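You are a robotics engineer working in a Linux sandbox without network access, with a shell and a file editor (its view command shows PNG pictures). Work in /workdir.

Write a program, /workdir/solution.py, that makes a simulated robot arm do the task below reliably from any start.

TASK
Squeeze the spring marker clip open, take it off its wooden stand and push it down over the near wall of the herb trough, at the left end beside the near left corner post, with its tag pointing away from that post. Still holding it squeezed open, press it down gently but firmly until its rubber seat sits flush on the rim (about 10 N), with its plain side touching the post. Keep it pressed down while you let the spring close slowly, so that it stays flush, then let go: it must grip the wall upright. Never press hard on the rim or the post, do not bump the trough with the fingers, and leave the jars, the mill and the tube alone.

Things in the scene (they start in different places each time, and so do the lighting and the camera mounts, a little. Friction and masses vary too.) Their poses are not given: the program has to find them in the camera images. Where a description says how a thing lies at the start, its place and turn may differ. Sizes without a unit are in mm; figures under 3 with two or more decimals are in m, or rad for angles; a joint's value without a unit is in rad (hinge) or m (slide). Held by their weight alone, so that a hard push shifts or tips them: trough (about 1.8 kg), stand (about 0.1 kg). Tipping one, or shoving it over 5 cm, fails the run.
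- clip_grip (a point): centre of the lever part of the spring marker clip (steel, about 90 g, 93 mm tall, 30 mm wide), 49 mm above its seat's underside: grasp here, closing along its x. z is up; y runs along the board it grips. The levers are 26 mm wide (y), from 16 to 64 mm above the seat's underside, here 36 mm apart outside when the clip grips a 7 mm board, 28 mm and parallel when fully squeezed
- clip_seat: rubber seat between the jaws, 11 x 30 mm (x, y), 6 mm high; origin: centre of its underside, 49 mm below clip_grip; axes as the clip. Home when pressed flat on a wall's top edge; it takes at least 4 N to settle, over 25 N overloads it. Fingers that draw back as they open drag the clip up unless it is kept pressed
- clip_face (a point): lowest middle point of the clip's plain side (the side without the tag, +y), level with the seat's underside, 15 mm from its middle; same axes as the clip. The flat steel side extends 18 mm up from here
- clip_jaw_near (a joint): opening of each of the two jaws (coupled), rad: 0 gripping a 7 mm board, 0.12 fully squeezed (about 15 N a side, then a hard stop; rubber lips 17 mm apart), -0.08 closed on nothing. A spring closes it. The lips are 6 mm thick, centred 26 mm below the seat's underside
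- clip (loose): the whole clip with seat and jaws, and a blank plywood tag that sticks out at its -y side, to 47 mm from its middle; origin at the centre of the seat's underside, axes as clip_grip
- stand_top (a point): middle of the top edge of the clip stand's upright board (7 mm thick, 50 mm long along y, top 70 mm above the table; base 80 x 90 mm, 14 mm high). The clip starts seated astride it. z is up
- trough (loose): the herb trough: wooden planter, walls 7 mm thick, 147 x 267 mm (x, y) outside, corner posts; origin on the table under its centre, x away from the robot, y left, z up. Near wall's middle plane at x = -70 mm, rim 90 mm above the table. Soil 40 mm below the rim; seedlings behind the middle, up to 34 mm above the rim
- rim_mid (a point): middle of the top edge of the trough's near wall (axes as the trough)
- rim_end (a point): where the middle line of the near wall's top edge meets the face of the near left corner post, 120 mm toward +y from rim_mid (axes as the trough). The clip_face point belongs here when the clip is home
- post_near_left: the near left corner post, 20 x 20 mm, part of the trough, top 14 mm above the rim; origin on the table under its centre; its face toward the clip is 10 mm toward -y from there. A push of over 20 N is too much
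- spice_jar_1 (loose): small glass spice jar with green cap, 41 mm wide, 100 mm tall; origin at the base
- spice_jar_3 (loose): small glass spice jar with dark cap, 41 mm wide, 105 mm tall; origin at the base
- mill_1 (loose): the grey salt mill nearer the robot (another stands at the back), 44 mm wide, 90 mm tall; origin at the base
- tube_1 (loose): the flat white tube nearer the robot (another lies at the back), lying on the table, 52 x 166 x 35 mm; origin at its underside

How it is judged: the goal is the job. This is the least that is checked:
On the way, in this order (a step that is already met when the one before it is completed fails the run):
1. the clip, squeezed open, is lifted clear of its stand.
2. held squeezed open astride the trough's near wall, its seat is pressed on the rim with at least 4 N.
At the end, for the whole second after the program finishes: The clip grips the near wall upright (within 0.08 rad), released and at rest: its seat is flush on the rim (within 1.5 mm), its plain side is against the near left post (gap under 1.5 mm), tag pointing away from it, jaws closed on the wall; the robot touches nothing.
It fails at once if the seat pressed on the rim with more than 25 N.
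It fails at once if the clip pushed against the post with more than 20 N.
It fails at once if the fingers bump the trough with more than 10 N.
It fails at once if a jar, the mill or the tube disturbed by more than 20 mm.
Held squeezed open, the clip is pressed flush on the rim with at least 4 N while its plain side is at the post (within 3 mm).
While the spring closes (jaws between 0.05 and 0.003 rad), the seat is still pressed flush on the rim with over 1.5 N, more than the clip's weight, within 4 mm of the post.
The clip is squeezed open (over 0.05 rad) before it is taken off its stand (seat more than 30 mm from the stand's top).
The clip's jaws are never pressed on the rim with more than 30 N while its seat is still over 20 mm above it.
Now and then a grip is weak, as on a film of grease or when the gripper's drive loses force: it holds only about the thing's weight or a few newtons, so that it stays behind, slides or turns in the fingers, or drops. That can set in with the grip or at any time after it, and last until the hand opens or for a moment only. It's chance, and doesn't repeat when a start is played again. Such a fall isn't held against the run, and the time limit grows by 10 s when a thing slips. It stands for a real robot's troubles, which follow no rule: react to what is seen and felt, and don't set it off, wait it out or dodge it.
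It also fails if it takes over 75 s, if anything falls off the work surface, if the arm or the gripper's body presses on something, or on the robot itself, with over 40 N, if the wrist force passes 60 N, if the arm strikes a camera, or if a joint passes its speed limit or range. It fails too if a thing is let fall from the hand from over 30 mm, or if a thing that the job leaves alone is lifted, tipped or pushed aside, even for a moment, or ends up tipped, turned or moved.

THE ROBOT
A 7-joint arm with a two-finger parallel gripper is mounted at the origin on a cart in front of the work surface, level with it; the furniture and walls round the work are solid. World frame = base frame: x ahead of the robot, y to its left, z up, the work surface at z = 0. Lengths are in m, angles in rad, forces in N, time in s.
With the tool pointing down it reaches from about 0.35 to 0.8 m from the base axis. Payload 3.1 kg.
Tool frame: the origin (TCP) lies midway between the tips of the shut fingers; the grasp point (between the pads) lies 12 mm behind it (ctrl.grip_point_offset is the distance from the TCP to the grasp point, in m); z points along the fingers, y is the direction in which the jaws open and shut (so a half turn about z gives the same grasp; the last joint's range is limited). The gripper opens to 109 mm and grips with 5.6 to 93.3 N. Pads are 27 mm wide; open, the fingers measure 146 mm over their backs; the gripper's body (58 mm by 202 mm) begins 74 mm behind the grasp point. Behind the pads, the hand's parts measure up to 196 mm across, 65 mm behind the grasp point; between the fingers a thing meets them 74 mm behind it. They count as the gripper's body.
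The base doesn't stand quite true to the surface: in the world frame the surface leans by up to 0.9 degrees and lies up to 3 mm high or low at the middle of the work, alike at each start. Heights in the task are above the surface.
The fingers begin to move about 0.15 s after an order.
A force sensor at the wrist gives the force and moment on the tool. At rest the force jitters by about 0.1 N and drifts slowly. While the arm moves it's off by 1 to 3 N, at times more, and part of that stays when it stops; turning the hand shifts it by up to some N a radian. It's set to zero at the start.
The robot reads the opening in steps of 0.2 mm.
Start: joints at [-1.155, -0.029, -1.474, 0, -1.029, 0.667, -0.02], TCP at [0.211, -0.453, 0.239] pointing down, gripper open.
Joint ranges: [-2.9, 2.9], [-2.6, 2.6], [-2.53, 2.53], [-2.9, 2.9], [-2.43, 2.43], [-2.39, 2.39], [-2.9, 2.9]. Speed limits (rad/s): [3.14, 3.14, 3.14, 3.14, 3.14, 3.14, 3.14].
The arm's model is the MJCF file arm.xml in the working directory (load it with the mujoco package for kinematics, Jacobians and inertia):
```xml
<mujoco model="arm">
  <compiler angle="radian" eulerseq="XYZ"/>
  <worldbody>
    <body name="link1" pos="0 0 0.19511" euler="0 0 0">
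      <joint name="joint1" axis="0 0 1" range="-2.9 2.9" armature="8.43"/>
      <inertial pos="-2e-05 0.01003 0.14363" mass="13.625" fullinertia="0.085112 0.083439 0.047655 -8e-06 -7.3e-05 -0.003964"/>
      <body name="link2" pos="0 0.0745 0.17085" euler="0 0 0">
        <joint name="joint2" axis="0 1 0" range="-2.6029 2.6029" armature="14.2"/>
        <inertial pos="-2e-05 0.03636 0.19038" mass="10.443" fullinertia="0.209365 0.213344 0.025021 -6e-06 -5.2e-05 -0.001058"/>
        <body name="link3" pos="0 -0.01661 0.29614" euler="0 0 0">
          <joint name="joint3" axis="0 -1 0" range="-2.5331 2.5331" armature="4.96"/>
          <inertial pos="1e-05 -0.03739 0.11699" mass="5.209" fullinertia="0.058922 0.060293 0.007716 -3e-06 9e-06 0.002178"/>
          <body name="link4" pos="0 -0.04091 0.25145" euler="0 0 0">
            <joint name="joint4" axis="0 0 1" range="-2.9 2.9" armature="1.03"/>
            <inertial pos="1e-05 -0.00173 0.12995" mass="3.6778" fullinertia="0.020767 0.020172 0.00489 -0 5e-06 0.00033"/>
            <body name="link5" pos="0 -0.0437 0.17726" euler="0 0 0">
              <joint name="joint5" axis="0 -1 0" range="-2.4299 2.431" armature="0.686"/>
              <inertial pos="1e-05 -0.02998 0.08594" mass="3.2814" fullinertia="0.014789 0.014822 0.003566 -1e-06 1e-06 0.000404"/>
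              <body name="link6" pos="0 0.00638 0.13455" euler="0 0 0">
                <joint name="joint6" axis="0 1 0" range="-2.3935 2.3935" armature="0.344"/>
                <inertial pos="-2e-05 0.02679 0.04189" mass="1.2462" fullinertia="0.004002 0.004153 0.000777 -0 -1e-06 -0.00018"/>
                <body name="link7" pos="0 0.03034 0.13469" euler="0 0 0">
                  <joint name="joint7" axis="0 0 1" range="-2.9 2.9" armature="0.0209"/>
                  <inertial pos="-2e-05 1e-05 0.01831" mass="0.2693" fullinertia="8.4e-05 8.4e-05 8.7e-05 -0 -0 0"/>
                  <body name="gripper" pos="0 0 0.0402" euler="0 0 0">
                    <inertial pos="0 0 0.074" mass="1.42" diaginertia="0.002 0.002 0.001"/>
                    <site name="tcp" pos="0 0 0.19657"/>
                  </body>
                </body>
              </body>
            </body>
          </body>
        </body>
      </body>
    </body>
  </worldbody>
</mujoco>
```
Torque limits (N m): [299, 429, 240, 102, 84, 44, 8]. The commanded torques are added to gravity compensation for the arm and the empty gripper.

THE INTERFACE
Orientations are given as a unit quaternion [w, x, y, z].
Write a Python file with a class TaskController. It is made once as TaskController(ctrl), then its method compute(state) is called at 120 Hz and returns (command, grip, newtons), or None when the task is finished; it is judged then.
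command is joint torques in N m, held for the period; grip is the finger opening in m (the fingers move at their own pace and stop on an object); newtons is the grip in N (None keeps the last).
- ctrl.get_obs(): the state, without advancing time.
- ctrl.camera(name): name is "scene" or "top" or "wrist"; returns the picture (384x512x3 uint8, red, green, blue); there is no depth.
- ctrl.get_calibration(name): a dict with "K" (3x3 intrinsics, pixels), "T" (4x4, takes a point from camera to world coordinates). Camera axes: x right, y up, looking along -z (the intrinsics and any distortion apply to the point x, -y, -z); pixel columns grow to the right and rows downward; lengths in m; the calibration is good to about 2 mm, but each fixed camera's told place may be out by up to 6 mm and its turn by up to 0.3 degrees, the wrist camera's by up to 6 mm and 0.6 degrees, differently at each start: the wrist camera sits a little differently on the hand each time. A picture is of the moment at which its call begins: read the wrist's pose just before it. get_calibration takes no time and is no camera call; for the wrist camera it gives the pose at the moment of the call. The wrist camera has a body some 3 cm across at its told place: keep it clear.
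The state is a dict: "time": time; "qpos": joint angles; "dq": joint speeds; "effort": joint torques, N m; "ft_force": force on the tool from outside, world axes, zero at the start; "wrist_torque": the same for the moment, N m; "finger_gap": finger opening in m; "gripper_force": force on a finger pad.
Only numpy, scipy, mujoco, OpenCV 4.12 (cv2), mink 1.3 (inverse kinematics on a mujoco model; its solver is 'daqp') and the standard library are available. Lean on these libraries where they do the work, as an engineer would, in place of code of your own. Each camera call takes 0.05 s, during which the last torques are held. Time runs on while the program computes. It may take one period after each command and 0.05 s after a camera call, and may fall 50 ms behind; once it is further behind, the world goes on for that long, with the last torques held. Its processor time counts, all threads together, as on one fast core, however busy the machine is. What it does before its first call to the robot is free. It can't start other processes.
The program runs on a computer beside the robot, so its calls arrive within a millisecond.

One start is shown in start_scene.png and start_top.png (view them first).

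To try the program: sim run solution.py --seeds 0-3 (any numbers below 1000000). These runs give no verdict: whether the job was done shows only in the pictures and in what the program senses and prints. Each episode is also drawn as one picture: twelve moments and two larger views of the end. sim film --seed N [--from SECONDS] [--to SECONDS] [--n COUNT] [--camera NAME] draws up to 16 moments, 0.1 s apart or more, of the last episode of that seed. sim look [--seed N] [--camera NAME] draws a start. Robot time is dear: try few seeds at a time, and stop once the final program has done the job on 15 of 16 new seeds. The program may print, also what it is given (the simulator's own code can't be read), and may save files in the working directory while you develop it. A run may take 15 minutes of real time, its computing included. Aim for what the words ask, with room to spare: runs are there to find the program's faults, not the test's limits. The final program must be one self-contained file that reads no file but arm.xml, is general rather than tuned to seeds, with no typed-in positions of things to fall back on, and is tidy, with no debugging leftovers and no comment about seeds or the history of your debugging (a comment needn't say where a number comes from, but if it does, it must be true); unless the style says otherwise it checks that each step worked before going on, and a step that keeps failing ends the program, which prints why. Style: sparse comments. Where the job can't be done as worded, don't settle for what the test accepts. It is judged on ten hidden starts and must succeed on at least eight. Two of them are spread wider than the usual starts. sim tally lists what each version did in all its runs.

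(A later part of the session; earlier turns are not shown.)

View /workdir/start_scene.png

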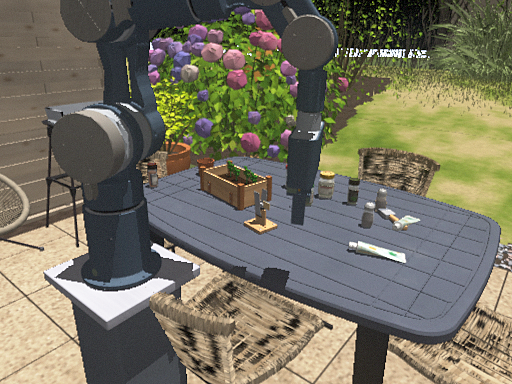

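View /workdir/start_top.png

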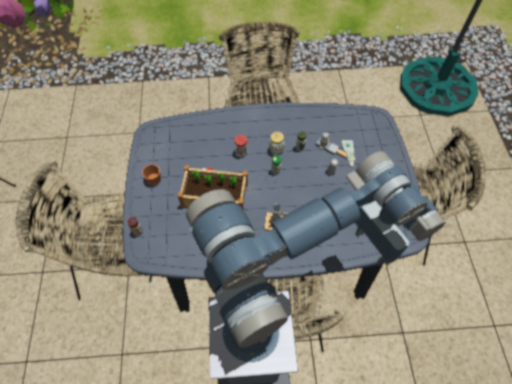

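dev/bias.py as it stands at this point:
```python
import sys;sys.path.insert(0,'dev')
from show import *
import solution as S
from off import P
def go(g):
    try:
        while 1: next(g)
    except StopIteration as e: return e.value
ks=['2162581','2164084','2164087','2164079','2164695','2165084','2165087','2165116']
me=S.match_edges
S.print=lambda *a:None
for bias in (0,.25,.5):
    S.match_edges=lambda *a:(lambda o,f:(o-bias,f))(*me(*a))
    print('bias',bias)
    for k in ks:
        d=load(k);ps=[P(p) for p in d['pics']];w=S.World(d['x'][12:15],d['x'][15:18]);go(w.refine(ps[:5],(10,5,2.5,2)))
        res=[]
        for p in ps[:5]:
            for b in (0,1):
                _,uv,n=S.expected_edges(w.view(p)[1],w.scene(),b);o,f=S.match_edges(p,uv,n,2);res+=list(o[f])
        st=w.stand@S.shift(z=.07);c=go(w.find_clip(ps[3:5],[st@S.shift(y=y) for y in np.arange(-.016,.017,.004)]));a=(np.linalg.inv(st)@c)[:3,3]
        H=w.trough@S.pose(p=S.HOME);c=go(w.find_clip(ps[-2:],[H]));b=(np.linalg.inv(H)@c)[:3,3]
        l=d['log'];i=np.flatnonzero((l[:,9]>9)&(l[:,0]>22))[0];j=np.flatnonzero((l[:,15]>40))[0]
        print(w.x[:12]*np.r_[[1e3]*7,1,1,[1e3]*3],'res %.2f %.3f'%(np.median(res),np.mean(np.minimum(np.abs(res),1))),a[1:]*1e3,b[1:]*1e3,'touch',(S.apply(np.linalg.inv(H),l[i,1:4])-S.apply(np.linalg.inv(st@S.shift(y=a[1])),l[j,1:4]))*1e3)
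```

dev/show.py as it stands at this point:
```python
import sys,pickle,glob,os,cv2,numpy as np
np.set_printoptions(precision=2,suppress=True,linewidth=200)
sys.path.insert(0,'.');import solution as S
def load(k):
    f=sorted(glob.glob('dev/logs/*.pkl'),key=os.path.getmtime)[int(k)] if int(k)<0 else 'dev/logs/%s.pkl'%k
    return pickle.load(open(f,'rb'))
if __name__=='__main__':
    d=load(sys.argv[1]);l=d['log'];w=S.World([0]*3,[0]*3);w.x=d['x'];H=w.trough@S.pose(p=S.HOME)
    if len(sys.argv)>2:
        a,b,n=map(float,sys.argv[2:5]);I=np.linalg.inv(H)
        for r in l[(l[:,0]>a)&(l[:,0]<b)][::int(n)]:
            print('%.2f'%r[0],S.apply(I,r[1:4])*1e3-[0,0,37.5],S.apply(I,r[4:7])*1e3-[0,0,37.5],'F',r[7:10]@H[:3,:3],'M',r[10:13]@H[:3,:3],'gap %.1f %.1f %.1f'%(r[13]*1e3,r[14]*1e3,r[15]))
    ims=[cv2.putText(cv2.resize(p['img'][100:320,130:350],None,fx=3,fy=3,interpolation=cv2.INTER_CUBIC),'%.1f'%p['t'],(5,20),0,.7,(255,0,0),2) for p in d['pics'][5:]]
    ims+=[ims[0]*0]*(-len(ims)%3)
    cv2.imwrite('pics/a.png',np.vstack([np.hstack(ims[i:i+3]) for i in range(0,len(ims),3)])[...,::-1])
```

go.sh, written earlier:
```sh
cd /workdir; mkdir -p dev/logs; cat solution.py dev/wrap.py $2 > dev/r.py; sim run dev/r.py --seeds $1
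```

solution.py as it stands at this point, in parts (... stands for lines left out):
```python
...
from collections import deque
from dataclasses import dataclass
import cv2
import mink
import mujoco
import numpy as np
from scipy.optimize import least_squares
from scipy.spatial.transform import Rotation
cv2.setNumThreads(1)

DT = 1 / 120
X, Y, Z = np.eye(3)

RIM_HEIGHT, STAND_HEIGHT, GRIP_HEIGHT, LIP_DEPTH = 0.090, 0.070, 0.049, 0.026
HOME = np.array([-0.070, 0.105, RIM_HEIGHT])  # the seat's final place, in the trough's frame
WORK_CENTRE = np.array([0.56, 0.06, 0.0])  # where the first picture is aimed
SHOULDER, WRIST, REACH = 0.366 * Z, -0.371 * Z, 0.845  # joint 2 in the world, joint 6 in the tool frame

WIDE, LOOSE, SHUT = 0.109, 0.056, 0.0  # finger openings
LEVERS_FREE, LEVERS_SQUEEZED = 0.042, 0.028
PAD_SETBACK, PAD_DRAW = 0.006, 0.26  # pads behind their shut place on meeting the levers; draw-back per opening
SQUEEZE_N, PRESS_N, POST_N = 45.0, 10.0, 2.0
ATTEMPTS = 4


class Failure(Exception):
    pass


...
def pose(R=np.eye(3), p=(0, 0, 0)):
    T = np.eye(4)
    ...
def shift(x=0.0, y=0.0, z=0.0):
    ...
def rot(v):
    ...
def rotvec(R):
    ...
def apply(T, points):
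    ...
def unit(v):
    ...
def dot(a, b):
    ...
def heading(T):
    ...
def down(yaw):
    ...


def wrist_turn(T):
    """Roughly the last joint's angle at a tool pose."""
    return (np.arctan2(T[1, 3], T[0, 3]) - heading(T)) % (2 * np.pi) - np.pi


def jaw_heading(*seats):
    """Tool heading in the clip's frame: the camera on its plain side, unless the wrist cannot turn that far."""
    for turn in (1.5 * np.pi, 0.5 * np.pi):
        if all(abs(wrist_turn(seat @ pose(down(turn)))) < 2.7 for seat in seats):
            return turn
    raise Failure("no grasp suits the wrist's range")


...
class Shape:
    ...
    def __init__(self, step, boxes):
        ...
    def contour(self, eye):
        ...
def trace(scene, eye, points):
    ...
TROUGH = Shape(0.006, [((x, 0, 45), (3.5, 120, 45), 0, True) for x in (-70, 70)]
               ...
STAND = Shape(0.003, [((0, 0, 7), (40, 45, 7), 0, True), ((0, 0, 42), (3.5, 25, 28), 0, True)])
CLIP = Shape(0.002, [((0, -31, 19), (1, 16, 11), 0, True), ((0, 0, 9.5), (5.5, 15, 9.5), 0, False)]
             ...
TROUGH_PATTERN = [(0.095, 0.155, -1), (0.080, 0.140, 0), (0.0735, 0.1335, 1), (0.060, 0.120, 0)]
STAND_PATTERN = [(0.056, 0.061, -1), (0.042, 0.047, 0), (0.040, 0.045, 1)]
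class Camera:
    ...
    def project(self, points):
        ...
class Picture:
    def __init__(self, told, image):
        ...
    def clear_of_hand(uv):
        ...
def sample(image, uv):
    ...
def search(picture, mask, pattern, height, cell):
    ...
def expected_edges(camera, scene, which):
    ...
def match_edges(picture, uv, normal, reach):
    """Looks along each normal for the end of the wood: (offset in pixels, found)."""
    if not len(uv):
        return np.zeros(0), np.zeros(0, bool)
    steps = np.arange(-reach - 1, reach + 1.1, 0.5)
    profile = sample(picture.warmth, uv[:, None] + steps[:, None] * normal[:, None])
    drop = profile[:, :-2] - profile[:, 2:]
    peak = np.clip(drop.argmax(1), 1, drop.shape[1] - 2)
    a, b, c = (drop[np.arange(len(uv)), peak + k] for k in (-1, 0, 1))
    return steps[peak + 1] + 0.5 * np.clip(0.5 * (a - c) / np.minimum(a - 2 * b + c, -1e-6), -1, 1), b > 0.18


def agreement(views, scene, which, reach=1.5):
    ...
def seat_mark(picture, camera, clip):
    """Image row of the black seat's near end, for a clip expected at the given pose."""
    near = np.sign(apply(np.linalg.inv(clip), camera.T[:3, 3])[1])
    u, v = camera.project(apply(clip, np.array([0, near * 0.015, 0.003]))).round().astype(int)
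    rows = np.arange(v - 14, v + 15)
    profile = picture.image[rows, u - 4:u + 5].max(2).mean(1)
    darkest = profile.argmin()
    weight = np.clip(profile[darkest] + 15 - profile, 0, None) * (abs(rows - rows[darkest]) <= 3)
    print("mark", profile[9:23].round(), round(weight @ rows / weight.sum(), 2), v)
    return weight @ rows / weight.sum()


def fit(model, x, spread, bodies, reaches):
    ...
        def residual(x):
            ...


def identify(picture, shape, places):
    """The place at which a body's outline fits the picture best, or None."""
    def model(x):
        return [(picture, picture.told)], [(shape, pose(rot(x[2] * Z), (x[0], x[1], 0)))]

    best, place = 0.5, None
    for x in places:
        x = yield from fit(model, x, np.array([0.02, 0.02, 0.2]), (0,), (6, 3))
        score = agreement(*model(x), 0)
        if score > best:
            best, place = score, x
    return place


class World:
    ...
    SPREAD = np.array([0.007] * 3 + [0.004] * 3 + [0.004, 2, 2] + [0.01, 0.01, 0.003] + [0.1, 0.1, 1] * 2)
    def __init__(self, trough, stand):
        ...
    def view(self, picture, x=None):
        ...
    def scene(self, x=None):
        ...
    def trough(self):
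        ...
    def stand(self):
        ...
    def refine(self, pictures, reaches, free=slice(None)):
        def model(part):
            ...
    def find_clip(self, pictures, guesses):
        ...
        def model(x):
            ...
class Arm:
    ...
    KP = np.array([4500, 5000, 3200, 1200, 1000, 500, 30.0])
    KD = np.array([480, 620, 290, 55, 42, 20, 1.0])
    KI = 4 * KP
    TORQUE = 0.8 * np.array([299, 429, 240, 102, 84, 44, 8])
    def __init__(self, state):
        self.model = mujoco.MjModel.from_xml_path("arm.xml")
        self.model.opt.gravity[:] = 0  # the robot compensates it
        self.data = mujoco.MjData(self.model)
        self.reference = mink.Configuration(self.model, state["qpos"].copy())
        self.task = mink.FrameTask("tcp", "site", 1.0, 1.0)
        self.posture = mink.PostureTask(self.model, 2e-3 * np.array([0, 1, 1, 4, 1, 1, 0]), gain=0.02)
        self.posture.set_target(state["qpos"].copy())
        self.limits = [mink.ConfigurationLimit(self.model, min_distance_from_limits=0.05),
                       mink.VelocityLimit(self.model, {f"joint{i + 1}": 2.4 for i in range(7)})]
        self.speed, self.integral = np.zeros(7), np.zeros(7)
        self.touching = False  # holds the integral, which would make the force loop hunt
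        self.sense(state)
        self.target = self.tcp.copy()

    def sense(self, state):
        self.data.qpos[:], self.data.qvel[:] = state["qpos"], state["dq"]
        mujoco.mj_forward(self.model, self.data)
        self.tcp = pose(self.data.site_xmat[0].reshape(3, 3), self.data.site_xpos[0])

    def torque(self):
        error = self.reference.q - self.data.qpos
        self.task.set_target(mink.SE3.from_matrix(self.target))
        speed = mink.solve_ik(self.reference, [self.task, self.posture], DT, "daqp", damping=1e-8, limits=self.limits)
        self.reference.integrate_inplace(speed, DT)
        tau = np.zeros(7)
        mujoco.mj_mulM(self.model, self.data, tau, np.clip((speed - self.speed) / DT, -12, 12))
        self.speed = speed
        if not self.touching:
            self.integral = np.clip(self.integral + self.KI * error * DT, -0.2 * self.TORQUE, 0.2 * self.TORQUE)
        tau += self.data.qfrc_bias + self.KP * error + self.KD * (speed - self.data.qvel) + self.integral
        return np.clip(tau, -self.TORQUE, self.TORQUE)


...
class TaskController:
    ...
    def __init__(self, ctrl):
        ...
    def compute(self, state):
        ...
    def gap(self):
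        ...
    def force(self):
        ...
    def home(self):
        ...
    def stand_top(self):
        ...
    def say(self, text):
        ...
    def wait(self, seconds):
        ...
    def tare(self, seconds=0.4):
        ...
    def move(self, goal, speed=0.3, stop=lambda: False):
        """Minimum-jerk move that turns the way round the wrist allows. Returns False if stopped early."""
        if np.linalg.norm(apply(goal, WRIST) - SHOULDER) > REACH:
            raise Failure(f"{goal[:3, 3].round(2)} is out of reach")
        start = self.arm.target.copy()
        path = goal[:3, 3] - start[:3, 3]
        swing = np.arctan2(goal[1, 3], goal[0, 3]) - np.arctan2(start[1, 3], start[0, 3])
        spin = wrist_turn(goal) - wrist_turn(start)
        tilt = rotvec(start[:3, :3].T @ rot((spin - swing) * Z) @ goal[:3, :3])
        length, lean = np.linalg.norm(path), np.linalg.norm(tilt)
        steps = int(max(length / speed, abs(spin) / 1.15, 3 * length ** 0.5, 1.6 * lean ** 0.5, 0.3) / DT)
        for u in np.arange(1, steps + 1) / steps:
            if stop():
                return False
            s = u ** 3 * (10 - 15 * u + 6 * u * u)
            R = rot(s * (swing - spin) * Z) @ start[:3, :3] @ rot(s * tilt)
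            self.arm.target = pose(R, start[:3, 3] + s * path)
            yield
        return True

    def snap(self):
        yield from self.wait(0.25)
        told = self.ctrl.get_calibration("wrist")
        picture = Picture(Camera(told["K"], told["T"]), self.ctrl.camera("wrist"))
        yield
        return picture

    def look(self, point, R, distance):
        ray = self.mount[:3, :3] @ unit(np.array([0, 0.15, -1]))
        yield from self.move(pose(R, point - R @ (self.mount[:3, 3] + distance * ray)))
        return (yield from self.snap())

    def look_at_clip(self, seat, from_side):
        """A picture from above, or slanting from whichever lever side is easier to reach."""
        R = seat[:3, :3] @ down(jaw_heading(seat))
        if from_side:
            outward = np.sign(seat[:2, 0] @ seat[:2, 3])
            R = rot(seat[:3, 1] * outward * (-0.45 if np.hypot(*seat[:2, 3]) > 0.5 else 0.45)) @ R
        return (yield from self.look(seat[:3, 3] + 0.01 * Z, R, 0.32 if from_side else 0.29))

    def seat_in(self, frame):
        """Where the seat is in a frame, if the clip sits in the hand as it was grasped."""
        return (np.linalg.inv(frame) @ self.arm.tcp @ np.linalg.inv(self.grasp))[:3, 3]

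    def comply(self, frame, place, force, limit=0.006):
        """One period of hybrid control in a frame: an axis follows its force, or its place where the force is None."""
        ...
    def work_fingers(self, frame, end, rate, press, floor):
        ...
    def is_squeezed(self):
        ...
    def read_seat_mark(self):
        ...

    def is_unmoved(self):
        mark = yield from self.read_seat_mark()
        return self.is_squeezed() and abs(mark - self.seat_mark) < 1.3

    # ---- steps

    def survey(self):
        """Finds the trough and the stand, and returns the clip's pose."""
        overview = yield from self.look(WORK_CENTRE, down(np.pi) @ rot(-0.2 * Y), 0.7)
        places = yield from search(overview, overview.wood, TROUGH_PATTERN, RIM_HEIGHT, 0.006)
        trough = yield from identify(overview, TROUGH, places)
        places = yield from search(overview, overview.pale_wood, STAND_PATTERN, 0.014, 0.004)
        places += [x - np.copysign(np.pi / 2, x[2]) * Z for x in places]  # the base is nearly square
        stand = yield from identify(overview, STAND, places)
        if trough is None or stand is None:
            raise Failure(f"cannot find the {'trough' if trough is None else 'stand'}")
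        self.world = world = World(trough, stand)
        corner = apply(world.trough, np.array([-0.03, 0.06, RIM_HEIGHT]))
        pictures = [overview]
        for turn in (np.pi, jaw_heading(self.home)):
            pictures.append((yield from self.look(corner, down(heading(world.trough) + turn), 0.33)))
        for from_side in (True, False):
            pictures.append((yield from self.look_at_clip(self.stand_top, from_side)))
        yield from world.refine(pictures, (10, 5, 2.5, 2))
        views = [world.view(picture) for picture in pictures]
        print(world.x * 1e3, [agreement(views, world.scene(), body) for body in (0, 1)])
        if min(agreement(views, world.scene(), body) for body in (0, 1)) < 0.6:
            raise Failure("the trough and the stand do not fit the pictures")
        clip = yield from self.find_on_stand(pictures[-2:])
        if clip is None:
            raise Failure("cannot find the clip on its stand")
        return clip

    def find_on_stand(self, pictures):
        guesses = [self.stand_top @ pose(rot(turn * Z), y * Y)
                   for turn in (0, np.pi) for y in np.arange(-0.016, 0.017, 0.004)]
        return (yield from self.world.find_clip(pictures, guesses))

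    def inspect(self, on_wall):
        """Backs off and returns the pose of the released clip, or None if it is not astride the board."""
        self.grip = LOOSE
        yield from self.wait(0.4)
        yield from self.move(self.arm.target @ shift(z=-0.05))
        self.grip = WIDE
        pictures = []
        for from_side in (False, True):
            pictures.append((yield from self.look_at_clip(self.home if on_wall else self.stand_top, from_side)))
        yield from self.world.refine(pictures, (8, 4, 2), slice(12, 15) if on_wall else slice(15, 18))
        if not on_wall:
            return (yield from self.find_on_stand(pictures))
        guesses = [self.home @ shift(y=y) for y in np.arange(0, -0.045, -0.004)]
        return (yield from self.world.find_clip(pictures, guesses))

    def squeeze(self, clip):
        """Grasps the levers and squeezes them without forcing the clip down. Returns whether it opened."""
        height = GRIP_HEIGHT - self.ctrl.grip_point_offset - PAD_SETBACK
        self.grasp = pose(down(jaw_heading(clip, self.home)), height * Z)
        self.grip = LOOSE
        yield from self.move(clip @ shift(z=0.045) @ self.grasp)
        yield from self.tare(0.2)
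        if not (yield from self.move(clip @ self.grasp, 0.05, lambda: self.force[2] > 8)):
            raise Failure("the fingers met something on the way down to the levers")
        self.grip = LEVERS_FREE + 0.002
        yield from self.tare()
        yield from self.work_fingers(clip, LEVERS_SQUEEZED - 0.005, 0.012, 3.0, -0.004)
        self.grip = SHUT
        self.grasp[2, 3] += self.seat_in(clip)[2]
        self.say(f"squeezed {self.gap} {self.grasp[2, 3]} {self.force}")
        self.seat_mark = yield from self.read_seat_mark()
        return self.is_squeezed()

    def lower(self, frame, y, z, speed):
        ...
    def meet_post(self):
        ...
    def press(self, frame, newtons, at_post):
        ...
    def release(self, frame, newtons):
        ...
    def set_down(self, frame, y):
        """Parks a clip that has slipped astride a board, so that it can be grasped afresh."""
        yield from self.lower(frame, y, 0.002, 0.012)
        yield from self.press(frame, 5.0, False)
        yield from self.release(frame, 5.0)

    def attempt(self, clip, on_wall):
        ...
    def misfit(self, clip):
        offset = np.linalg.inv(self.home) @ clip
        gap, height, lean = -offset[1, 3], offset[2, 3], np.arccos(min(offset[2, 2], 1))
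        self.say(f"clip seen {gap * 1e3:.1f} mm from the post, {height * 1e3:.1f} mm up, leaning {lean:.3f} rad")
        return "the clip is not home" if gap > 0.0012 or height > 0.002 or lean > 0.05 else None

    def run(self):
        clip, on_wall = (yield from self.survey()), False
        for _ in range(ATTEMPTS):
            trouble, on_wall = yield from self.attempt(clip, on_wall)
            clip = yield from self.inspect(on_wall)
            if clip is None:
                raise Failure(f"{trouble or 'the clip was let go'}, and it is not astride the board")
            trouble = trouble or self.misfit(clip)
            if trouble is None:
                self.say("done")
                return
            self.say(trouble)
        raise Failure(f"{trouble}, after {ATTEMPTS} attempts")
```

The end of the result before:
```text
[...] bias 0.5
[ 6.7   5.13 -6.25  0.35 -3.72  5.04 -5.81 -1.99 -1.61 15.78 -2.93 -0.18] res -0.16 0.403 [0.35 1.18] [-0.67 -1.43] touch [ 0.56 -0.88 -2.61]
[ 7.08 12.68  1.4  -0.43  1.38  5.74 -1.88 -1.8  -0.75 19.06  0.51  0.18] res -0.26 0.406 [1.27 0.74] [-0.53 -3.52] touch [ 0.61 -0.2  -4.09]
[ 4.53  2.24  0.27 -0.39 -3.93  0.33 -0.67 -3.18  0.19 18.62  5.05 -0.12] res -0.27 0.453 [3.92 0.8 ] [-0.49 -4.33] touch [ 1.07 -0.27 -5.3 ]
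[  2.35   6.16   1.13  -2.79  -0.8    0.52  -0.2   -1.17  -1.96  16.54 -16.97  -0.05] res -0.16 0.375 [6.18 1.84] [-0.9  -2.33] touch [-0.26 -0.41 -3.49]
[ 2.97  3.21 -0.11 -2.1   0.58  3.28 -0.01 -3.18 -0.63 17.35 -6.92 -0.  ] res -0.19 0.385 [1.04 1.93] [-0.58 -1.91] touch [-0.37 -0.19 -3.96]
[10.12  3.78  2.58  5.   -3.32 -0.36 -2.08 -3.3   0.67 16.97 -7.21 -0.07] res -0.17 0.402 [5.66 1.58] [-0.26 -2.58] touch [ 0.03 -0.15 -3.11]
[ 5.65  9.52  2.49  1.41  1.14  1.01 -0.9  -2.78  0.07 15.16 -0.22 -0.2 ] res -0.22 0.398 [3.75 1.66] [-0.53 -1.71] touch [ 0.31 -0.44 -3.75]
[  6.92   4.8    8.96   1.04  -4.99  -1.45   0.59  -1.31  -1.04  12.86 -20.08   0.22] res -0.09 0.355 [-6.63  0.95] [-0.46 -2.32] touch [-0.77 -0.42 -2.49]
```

```bash
cd /workdir; sed -i 's/(0,.25,.5)/(-.2,-.35)/' dev/bias.py; OMP_NUM_THREADS=1 python dev/bias.py
```

```text
bias -0.2
[ 3.88 -2.43 -5.75  0.41 -3.37  3.99  1.95  0.39  0.02 10.69 -0.87 -0.88] res -0.05 0.259 [-0.37  0.67] [-0.14 -0.76] touch [ 0.8  -0.66 -0.61]
[ 4.07  5.67  1.99 -0.07  2.63  3.6   3.04  0.78 -0.08 14.05 -2.13 -0.5 ] res -0.04 0.258 [0.77 0.6 ] [ 0.13 -2.2 ] touch [ 0.44 -0.37 -1.63]
[ 2.97 -5.41  1.12  0.23 -2.6  -2.66  2.75 -0.02  0.3  14.07 -2.4  -0.55] res -0.08 0.249 [3.57 0.46] [-0.19 -2.32] touch [ 0.7  -0.39 -2.29]
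[-4.27  1.54  1.6  -1.89  0.41 -3.04  0.6   1.03  0.27 13.98 -6.61 -0.86] res 0.01 0.244 [5.21 1.43] [-0.2 -1.4] touch [ 0.21 -0.32 -1.22]
[-0.46 -5.44 -0.69 -1.22  2.    0.22  2.87  0.5   0.1  13.02 -6.69 -0.71] res -0.01 0.264 [0.32 1.13] [ 0.09 -2.04] touch [-0.12 -0.17 -1.7 ]
[ 7.85 -4.81 -0.38  5.37 -1.97 -2.4   4.16  0.15  0.99 12.21 -6.17 -1.1 ] res -0.08 0.261 [4.84 0.74] [-0.03 -1.15] touch [ 0.2  -0.43 -0.58]
[ 4.97  0.43  1.45  1.68  2.61 -1.79  3.93  0.52 -0.19 10.79 -4.26 -1.15] res -0.02 0.238 [3.   0.23] [-0.04 -0.92] touch [ 0.45 -0.35 -0.64]
[-0.11  0.16  5.11  1.47 -3.04 -4.88  1.37  0.75  0.37 14.51 -5.38 -0.46] res -0.03 0.267 [-6.51  0.32] [ 0.08 -1.69] touch [ 0.23 -0.39 -1.17]
bias -0.35
[ 2.36 -4.91 -6.01  0.37 -3.32  3.76  3.02  1.15  0.67 10.03 -1.04 -0.85] res -0.02 0.244 [-0.52  0.62] [ 0.09 -0.79] touch [ 0.83 -0.56 -0.33]
[ 2.81  4.2   2.03 -0.1   3.11  2.71  2.82  1.19  0.12 12.39 -2.84 -0.71] res 0.03 0.262 [0.62 0.53] [ 0.39 -1.84] touch [ 0.39 -0.33 -0.82]
[ 2.11 -7.49  1.19  0.26 -2.33 -3.28  2.95  0.68  0.46 13.44 -4.7  -0.4 ] res -0.03 0.233 [3.43 0.27] [-0.07 -2.11] touch [ 0.59 -0.4  -1.75]
[-6.14  0.75  1.6  -1.67  0.8  -3.94  0.11  1.44  0.81 14.   -3.92 -0.97] res 0.03 0.251 [4.99 1.12] [ 0.06 -1.4 ] touch [ 0.35 -0.25 -0.96]
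[-1.91 -7.78 -1.1  -1.14  2.28 -0.86  2.26  1.38  0.52 11.4  -5.02 -0.86] res 0.03 0.263 [0.06 1.07] [ 0.27 -1.93] touch [-0.03 -0.17 -1.14]
[ 6.83 -7.25 -0.96  5.33 -1.63 -3.13  4.34  0.95  1.19 11.61 -6.08 -1.13] res -0.03 0.239 [4.69 0.54] [ 0.09 -0.97] touch [ 0.23 -0.46 -0.27]
[ 4.29 -1.48  1.41  1.63  2.91 -2.51  4.06  1.09 -0.09 10.4  -6.05 -1.23] res -0.00 0.230 [ 2.87 -0.01] [ 0.16 -0.78] touch [ 0.47 -0.25 -0.18]
[-1.83 -0.82  4.37  1.62 -2.59 -5.62  1.3   1.19  0.75 14.56 -2.96 -0.63] res -0.01 0.260 [-6.6   0.48] [ 0.25 -0.97] touch [ 0.42 -0.44 -0.85]
```

```bash
cd /workdir; python - <<'E'
s=open('solution.py').read()
def rep(a,b):
    global s
    assert s.count(a)==1,(a,s.count(a)); s=s.replace(a,b)
def cut(a,b,new):
    global s
    i=s.index(a);j=s.index(b,i);s=s[:i]+new+s[j:]
rep("    return steps[peak + 1] + 0.5 * np.clip(0.5 * (a - c) / np.minimum(a - 2 * b + c, -1e-6), -1, 1), b > 0.18",
"    fraction = np.clip(0.5 * (a - c) / np.minimum(a - 2 * b + c, -1e-6), -1, 1)\n    return steps[peak + 1] + 0.5 * fraction + EDGE_BIAS, b > 0.18")
cut("WORK_CENTRE =","WIDE, LOOSE","""WORK_CENTRE = np.array([0.51, 0.03, 0.0])  # where the first picture is aimed
EDGE_BIAS = 0.25  # pixels by which an outline is found too far inside the wood

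""")
cut("def jaw_heading","# ------","""def tidy(board, clip):
    \"\"\"The clip's pose, squared up with its board if it sits on it to within what the camera can tell.\"\"\"
    offset = np.linalg.inv(board) @ clip
    if offset[2, 3] > 0.003 or np.arccos(min(offset[2, 2], 1)) > 0.03:
        return clip
    return board @ pose(rot(np.pi * (offset[0, 0] < 0) * Z), offset[1, 3] * Y)


""")
cut("        if np.linalg.norm(apply(goal, WRIST)","        start = self.arm.target.copy()","")
rep("""        self.posture.set_target(state["qpos"].copy())
""","""        self.rest = state["qpos"].copy()
        self.posture.set_target(self.rest)
""")
rep("    def torque(self):",'''    def reaches(self, T):
        """Whether a tool pose can be held with the elbow bent and room to spare in the joints."""
        q = self.rest.copy()
        q[0], q[6] = np.arctan2(T[1, 3], T[0, 3]), np.clip(wrist_turn(T), -2.7, 2.7)
        trial = mink.Configuration(self.model, q)
        self.task.set_target(mink.SE3.from_matrix(T))
        for _ in range(15):
            step = mink.solve_ik(trial, [self.task, self.posture], 0.1, "daqp", damping=1e-6, limits=self.limits)
            trial.integrate_inplace(step, 0.1)
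        return (np.linalg.norm(self.task.compute_error(trial)) < 1e-3 and trial.q[2] < -0.35
                and np.all(abs(trial.q) < self.model.jnt_range[:, 1] - 0.2))

    def torque(self):''')
cut("    def look(self","    def seat_in",'''    def look(self, point, orientations, distance):
        """Takes a picture of a point with the first tool orientation the arm can reach."""
        ray = self.mount[:3, :3] @ unit(np.array([0, 0.15, -1]))
        for R in orientations:
            goal = pose(R, point - R @ (self.mount[:3, 3] + distance * ray))
            if self.arm.reaches(goal):
                yield from self.move(goal)
                return (yield from self.snap())
            yield
        raise Failure(f"cannot bring the camera over {point.round(2)}")

    def look_at_clip(self, seat, from_side):
        """A picture from above, or slanting from whichever lever side is easier to reach."""
        slant = from_side * np.sign(seat[:2, 0] @ seat[:2, 3]) * (-0.45 if np.hypot(*seat[:2, 3]) > 0.5 else 0.45)
        options = [rot(seat[:3, 1] * sign * slant) @ seat[:3, :3] @ down(turn) for turn in JAW_TURNS for sign in (1, -1)]
        return (yield from self.look(seat[:3, 3] + 0.01 * Z, options, 0.32 if from_side else 0.29))

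''')
rep("ATTEMPTS = 4","JAW_TURNS = (1.5 * np.pi, 0.5 * np.pi)  # tool headings on the clip: camera on the plain side, on the tag side\nATTEMPTS = 4")
cut("    def survey(self)","        for from_side in (True, False)",'''    def overview(self):
        """Rough places of the trough and the stand, and the pictures they were found in."""
        trough, stand, pictures = None, None, []
        for aim in (WORK_CENTRE, WORK_CENTRE - (0.1, 0.15, 0), WORK_CENTRE + (0.12, 0, 0)):
            picture = yield from self.look(aim, [down(np.pi) @ rot(tilt * Y) for tilt in (-0.2, -0.4)], 0.72)
            pictures.append(picture)
            if trough is None:
                places = yield from search(picture, picture.wood, TROUGH_PATTERN, RIM_HEIGHT, 0.006)
                trough = yield from identify(picture, TROUGH, places)
            if stand is None:
                places = yield from search(picture, picture.pale_wood, STAND_PATTERN, 0.014, 0.004)
                places += [x - np.copysign(np.pi / 2, x[2]) * Z for x in places]  # the base is nearly square
                stand = yield from identify(picture, STAND, places)
            if trough is not None and stand is not None:
                return trough, stand, pictures
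        raise Failure(f"cannot find the {'trough' if trough is None else 'stand'}")

    def survey(self):
        """Measures the trough and the stand, and returns the clip's pose."""
        trough, stand, pictures = yield from self.overview()
        self.world = world = World(trough, stand)
        corner = apply(world.trough, np.array([-0.03, 0.06, RIM_HEIGHT]))
        for turns in ((np.pi,), JAW_TURNS):
            options = [down(heading(world.trough) + turn) @ rot(tilt * Y) for turn in turns for tilt in (0, -0.3)]
            pictures.append((yield from self.look(corner, options, 0.33)))
''')
rep("    best, place = 0.5, None","    best, place = 0.65, None")
rep("        if score > best:","        print('cand', x, round(score, 2))\n        if score > best:")
rep("self.find_on_stand(pictures[-2:])","self.find_on_stand(pictures[-2:], (0,))")
cut("    def find_on_stand","    def inspect",'''    def find_on_stand(self, pictures, heights):
        guesses = [self.stand_top @ pose(rot(turn * Z), (0, y, z))
                   for turn in (0, np.pi) for y in np.arange(-0.016, 0.017, 0.004) for z in heights]
        return (yield from self.world.find_clip(pictures, guesses))

''')
rep("            return (yield from self.find_on_stand(pictures))","            return (yield from self.find_on_stand(pictures, (0, 0.008, 0.016)))")
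rep("guesses = [self.home @ shift(y=y) for y in np.arange(0, -0.045, -0.004)]","guesses = [self.home @ shift(0, y, z) for y in np.arange(0, -0.045, -0.004) for z in (0, 0.008, 0.016)]")
cut("    def squeeze(self","    def lower",'''    def choose_grasp(self, clip):
        height = GRIP_HEIGHT - self.ctrl.grip_point_offset - PAD_SETBACK
        for turn in JAW_TURNS:
            grasp = pose(down(turn), height * Z)
            if all(self.arm.reaches(seat @ shift(z=z) @ grasp) for seat in (clip, self.home) for z in (0, 0.1)):
                return grasp
            yield from self.wait(0.03)
        raise Failure("no grasp is within reach at both the stand and the trough")

    def close_on_levers(self, frame):
        """Squeezes the levers, giving way upward as the pads advance."""
        yield from self.work_fingers(frame, LEVERS_SQUEEZED - 0.005, 0.012, 3.0, self.seat_in(frame)[2] - 0.003)
        self.grip = SHUT

    def squeeze(self, clip):
        """Grasps the clip. Returns whether it opened."""
        self.grasp = yield from self.choose_grasp(clip)
        self.grip = LOOSE
        yield from self.move(clip @ shift(z=0.045) @ self.grasp)
        yield from self.tare(0.2)
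        if not (yield from self.move(clip @ self.grasp, 0.05, lambda: self.force[2] > 8)):
            raise Failure("the fingers met something on the way down to the levers")
        self.grip = LEVERS_FREE + 0.002
        yield from self.tare()
        yield from self.close_on_levers(clip)
        self.grasp[2, 3] += SQUEEZE_RISE
        self.say(f"squeezed {self.gap} {self.seat_in(clip) * 1e3} {self.force}")
        self.seat_mark = yield from self.read_seat_mark()
        return self.is_squeezed()

''')
rep("SQUEEZE_N, PRESS_N","SQUEEZE_RISE = 0.002  # how far the hand rises on the clip while squeezing\nSQUEEZE_N, PRESS_N")
rep("""        yield from self.lower(frame, y, 0.002, 0.012)
""","""        yield from self.lower(frame, y, 0.002, 0.015)
        if not self.is_squeezed() and self.seat_in(frame)[2] > LIP_DEPTH / 2:
            # The jaws have shut and stand on the board: take a new hold there to open them.
            self.grip = self.gap + 0.008
            yield from self.tare(0.6)
            yield from self.close_on_levers(frame)
            yield from self.lower(frame, y, 0.002, 0.015)
""")
rep("""        for _ in range(ATTEMPTS):
            trouble, on_wall = yield from self.attempt(clip, on_wall)
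""","""        for _ in range(ATTEMPTS):
            trouble, on_wall = yield from self.attempt(tidy(self.home if on_wall else self.stand_top, clip), on_wall)
""")
rep("height > 0.002 or","height > 0.0012 or")
rep("picture.image[rows, u - 4:u + 5].max(2).mean(1)","np.sort(picture.image[rows, u - 5:u + 6].max(2))[:, :6].mean(1)  # the tag may hide the rest")
open('solution.py','w').write(s)
E
cat > dev/flip.py <<'E'
JAW_TURNS = JAW_TURNS[::-1]
E
sh dev/go.sh 10,16,1 2>&1 | grep -v drawn | cut -c1-200; sh dev/go.sh 18 dev/flip.py 2>&1 | grep -v drawn | cut -c1-200; python dev/show.py -1
```

View /workdir/pics/a.png

```text
seed 10: ran (34.65 s, 0.15 s of it while the program computed)
  peaks (forces smoothed over 0.04 s; joint_speed as a share of its limit): {'wrist_N': 11.02, 'joint_speed': 0.69}
  printed:
    dev/logs/2168686.pkl
    cand [ 0.573  0.071 -0.233] 0.99
    cand [0.392 0.447 1.487] 0.19
    cand [0.622 0.432 1.443] 0.17
    cand [ 0.463 -0.353  0.347] 0.82
    cand [ 0.29   0.536 -0.087] 0.0
    cand [ 0.376  0.556 -1.447] 0.49
    cand [ 0.464 -0.349 -1.275] 0.58
    cand [0.29  0.536 1.484] 0.0
    cand [0.378 0.544 0.087] 0.0
    [   1.409   -6.05    -4.824    3.817    1.628    3.605    1.909  562.26    46.242   13.211   -4.67    -1.107  576.686   64.849 -238.142  464.537 -366.105  343.086] [np.float64(0.9944852941176471),
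    clip [ 0.838  0.795 -7.53  -7.792] 0.9219143576826196 [0.755 0.907]
     16.0 s  squeezed 0.027250000000000003 [ 0.091 -0.179 -0.008] [-0.839 -0.321  1.91 ]
    mark [174. 175. 174.  47.  34.  35.  98. 116. 111.  95. 102. 108. 132. 144.] 205.41 206
    mark [176. 177. 178. 178. 178.  48.  32.  34.  97. 115. 115. 115. 115. 110.] 205.47 204
    mark [175. 175. 172. 172.  73.  40.  39. 112. 131. 131. 132. 132. 126. 144.] 205.52 205
     24.5 s  post [-0.058 -0.336  4.816] [ 0.84  -2.014  0.139]
     26.2 s  pressed [-0.014 -0.361 -1.098] [-1.393 -3.023 11.037]
     29.3 s  released [-0.408 -0.251 -5.271] 8.808037590580808
    clip [-0.101 -1.541 -3.205 -2.93 ] 0.9321428571428572 [0.748 0.94 ]
     33.4 s  clip seen 0.0 mm from the post, -1.5 mm up, leaning 0.004 rad
     33.4 s  done
seed 16: ran (36.63 s, 0.05 s of it while the program computed)
  peaks (forces smoothed over 0.04 s; joint_speed as a share of its limit): {'wrist_N': 10.72, 'joint_speed': 0.69}
  printed:
    dev/logs/2168686.pkl
    cand [ 0.536  0.107 -0.09 ] 0.99
    cand [0.593 0.402 1.56 ] 0.1
    cand [ 0.601 -0.38   0.351] 0.83
    cand [0.495 0.01  1.491] 0.42
    cand [ 0.506  0.226 -0.042] 0.44
    cand [ 0.596 -0.378 -1.219] 0.53
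    cand [ 0.49   0.016 -0.082] 0.41
    cand [0.511 0.231 1.526] 0.43
    [   2.902   -3.592    0.549    1.55     2.391   -2.248    3.773 1877.096  692.324   10.514   -5.308   -1.715  540.704  107.576  -89.493  606.969 -381.457  354.946] [np.float64(0.9945054945054945),
    clip [-0.082  2.836 10.129 -8.246] 0.8816120906801007 [0.733 0.858]
     17.6 s  squeezed 0.027250000000000003 [-0.125  0.387 -0.679] [-1.416  0.089  3.26 ]
    mark [150. 151. 150. 149.  92.  77.  78.  86. 114. 116. 109. 108. 113. 110.] 209.76 209
    mark [149. 147. 147. 147. 147. 147.  94.  81.  81.  88. 115. 116.  91.  88.] 209.75 207
    mark [ 92.  92.  93.  90.  97.  70.  47.  46.  49. 107. 109.  90.  99. 102.] 209.94 208
     26.4 s  post [-0.033  0.726  4.885] [ 0.892 -2.028  0.244]
     28.1 s  pressed [-0.006  0.718 -1.096] [-1.243 -2.935 10.817]
     31.3 s  released [-0.351  0.875 -5.306] 8.722421244566648
    clip [ -0.285  -0.294 -12.478  -9.833] 0.9071428571428571 [0.743 0.903]
     35.3 s  clip seen -0.0 mm from the post, -0.3 mm up, leaning 0.016 rad
     35.3 s  done
seed 1: stopped at 75.00 s: out of time (75.0 s)
  peaks (forces smoothed over 0.04 s; joint_speed as a share of its limit): {'wrist_N': 10.56, 'joint_speed': 0.69}
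  printed:
    dev/logs/2168688.pkl
    cand [0.501 0.214 0.365] 0.99
    cand [0.61  0.439 1.562] 0.11
    cand [ 0.385 -0.23  -0.092] 0.85
    cand [ 0.29   0.536 -0.087] 0.0
    cand [ 0.372  0.556 -1.449] 0.46
    cand [ 0.381 -0.225  1.481] 0.75
    cand [0.29  0.536 1.484] 0.0
    cand [0.374 0.544 0.087] 0.0
    [   0.169   -5.139   -5.221    4.722    2.145   -1.591    0.089 1444.564  805.444   11.396   -5.067   -2.049  505.337  208.338  360.862  387.168 -237.43   -92.164] [np.float64(0.9926739926739927),
    clip [ 1.719  2.083  5.385 -5.594] 0.8093922651933702 [0.547 0.677]
     15.9 s  squeezed 0.027250000000000003 [ 0.048  0.021 -0.044] [-1.095 -0.155  1.999]
    mark [174. 173. 174.  96.  70.  68.  95. 124. 121. 103.  98. 102. 126. 142.] 206.52 207
    mark [177. 178. 180. 100.  72.  70.  96. 124. 124. 124. 123. 119. 126. 142.] 206.52 207
    mark [148. 148. 147.  70.  42.  40.  75. 106. 101.  80.  75.  79. 108. 126.] 206.53 207
     24.5 s  post [0.088 0.172 4.872] [-0.006 -2.008 -0.088]
     26.1 s  pressed [ 0.082  0.142 -0.31 ] [-1.612 -2.267 10.381]
     29.2 s  released [-0.316  0.367 -4.59 ] 8.665870742178758
    clip [ 0.451  1.505 -3.514 -3.616] 0.875 [0.694 0.912]
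     33.2 s  clip seen -0.5 mm from the post, 1.5 mm up, leaning 0.005 rad
     33.2 s  the clip is not home
     37.6 s  squeezed 0.027250000000000003 [-0.078 -0.037 -0.073] [-0.342 -0.495  2.119]
    mark [123. 123. 122. 122. 123. 123. 123. 121. 113.  82.  66.  66.  88. 120.] 212.5 207
     40.1 s  post [-0.155  0.619  6.267] [-0.193 -2.02   0.744]
     41.9 s  pressed [ 0.042  0.582 -0.141] [-2.06  -2.549 10.597]
     45.1 s  released [-0.356  0.937 -4.183] 8.795960608493521
    clip [ -0.117   1.369 -11.884  -1.219] 0.8836206896551724 [0.669 0.895]
     49.1 s  clip seen -0.2 mm from the post, 1.4 mm up, leaning 0.012 rad
     49.1 s  the clip is not home
     53.4 s  squeezed 0.027250000000000003 [-0.031 -0.099 -0.101] [-0.066 -0.377  2.037]
    mark [123. 122. 122. 123. 123. 123. 124. 117. 104.  73.  71.  85. 111. 128.] 211.57 207
     56.0 s  post [-0.189  0.207  6.172] [ 0.034 -2.076  0.602]
     57.7 s  pressed [ 0.041  0.153 -0.188] [-1.344 -2.176 10.45 ]
     60.9 s  released [-0.406  0.36  -4.379] 9.344247864472301
    clip [ -0.108   1.367 -12.616  -2.156] 0.8776371308016878 [0.672 0.904]
     64.9 s  clip seen -0.2 mm from the post, 1.4 mm up, leaning 0.013 rad
     64.9 s  the clip is not home
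     69.2 s  squeezed 0.027250000000000003 [-0.06  -0.128 -0.133] [-0.596 -0.819  2.293]
    mark [123. 123. 123. 122. 123. 123. 123. 118. 115.  67.  65.  74. 111. 128.] 211.79 207
     71.8 s  post [-0.234  0.201  6.186] [ 0.302 -2.063  0.571]
     73.6 s  pressed [ 0.008  0.147 -0.219] [-1.787 -2.669 10.455]
3 run
seed 18: ran (34.43 s, 0.05 s of it while the program computed)
  peaks (forces smoothed over 0.04 s; joint_speed as a share of its limit): {'wrist_N': 10.2, 'joint_speed': 0.69}
  printed:
    dev/logs/2170560.pkl
    cand [ 0.521  0.204 -0.292] 0.99
    cand [0.379 0.436 1.356] 0.05
    cand [0.623 0.42  1.531] 0.17
    cand [ 0.602 -0.143  0.068] 0.85
    cand [0.409 0.556 1.678] 0.63
    cand [ 0.286  0.536 -0.087] 0.0
    cand [ 0.604 -0.138 -1.486] 0.52
    cand [0.403 0.558 0.07 ] 0.55
    cand [0.286 0.536 1.484] 0.0
    [   0.097   -5.275    3.581   -0.934    3.427   -3.404    0.278 1241.316  470.462   10.187   -4.518   -1.241  524.6    203.723 -289.116  606.514 -142.775   75.814] [np.float64(0.9941860465116279),
    clip [ 0.164  0.709  9.936 -3.908] 0.9197994987468672 [0.762 0.928]
     15.8 s  squeezed 0.027250000000000003 [ 0.53  -0.045 -0.121] [ 0.056 -0.449  1.676]
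    mark [150. 150. 149. 149.  96.  55.  54.  74. 123. 124. 111.  93. 103. 124.] 208.53 208
    mark [149. 150. 150. 150. 105.  55.  52.  73. 122. 122. 122. 122. 122. 124.] 208.54 208
    mark [109. 109. 109. 109.  62.  42.  42.  59. 101. 101. 101. 101. 101. 104.] 208.52 208
     24.3 s  post [-0.123  0.304  4.811] [ 0.634 -2.031  0.117]
     26.0 s  pressed [-0.122  0.296 -0.501] [-2.344 -2.347 10.562]
     29.1 s  released [-0.029  0.292 -3.993] 9.037520594072278
    clip [ 0.09   1.039  5.296 -8.765] 0.8985507246376812 [0.668 0.901]
     33.1 s  clip seen 0.0 mm from the post, 1.0 mm up, leaning 0.010 rad
     33.1 s  done
1 run
```

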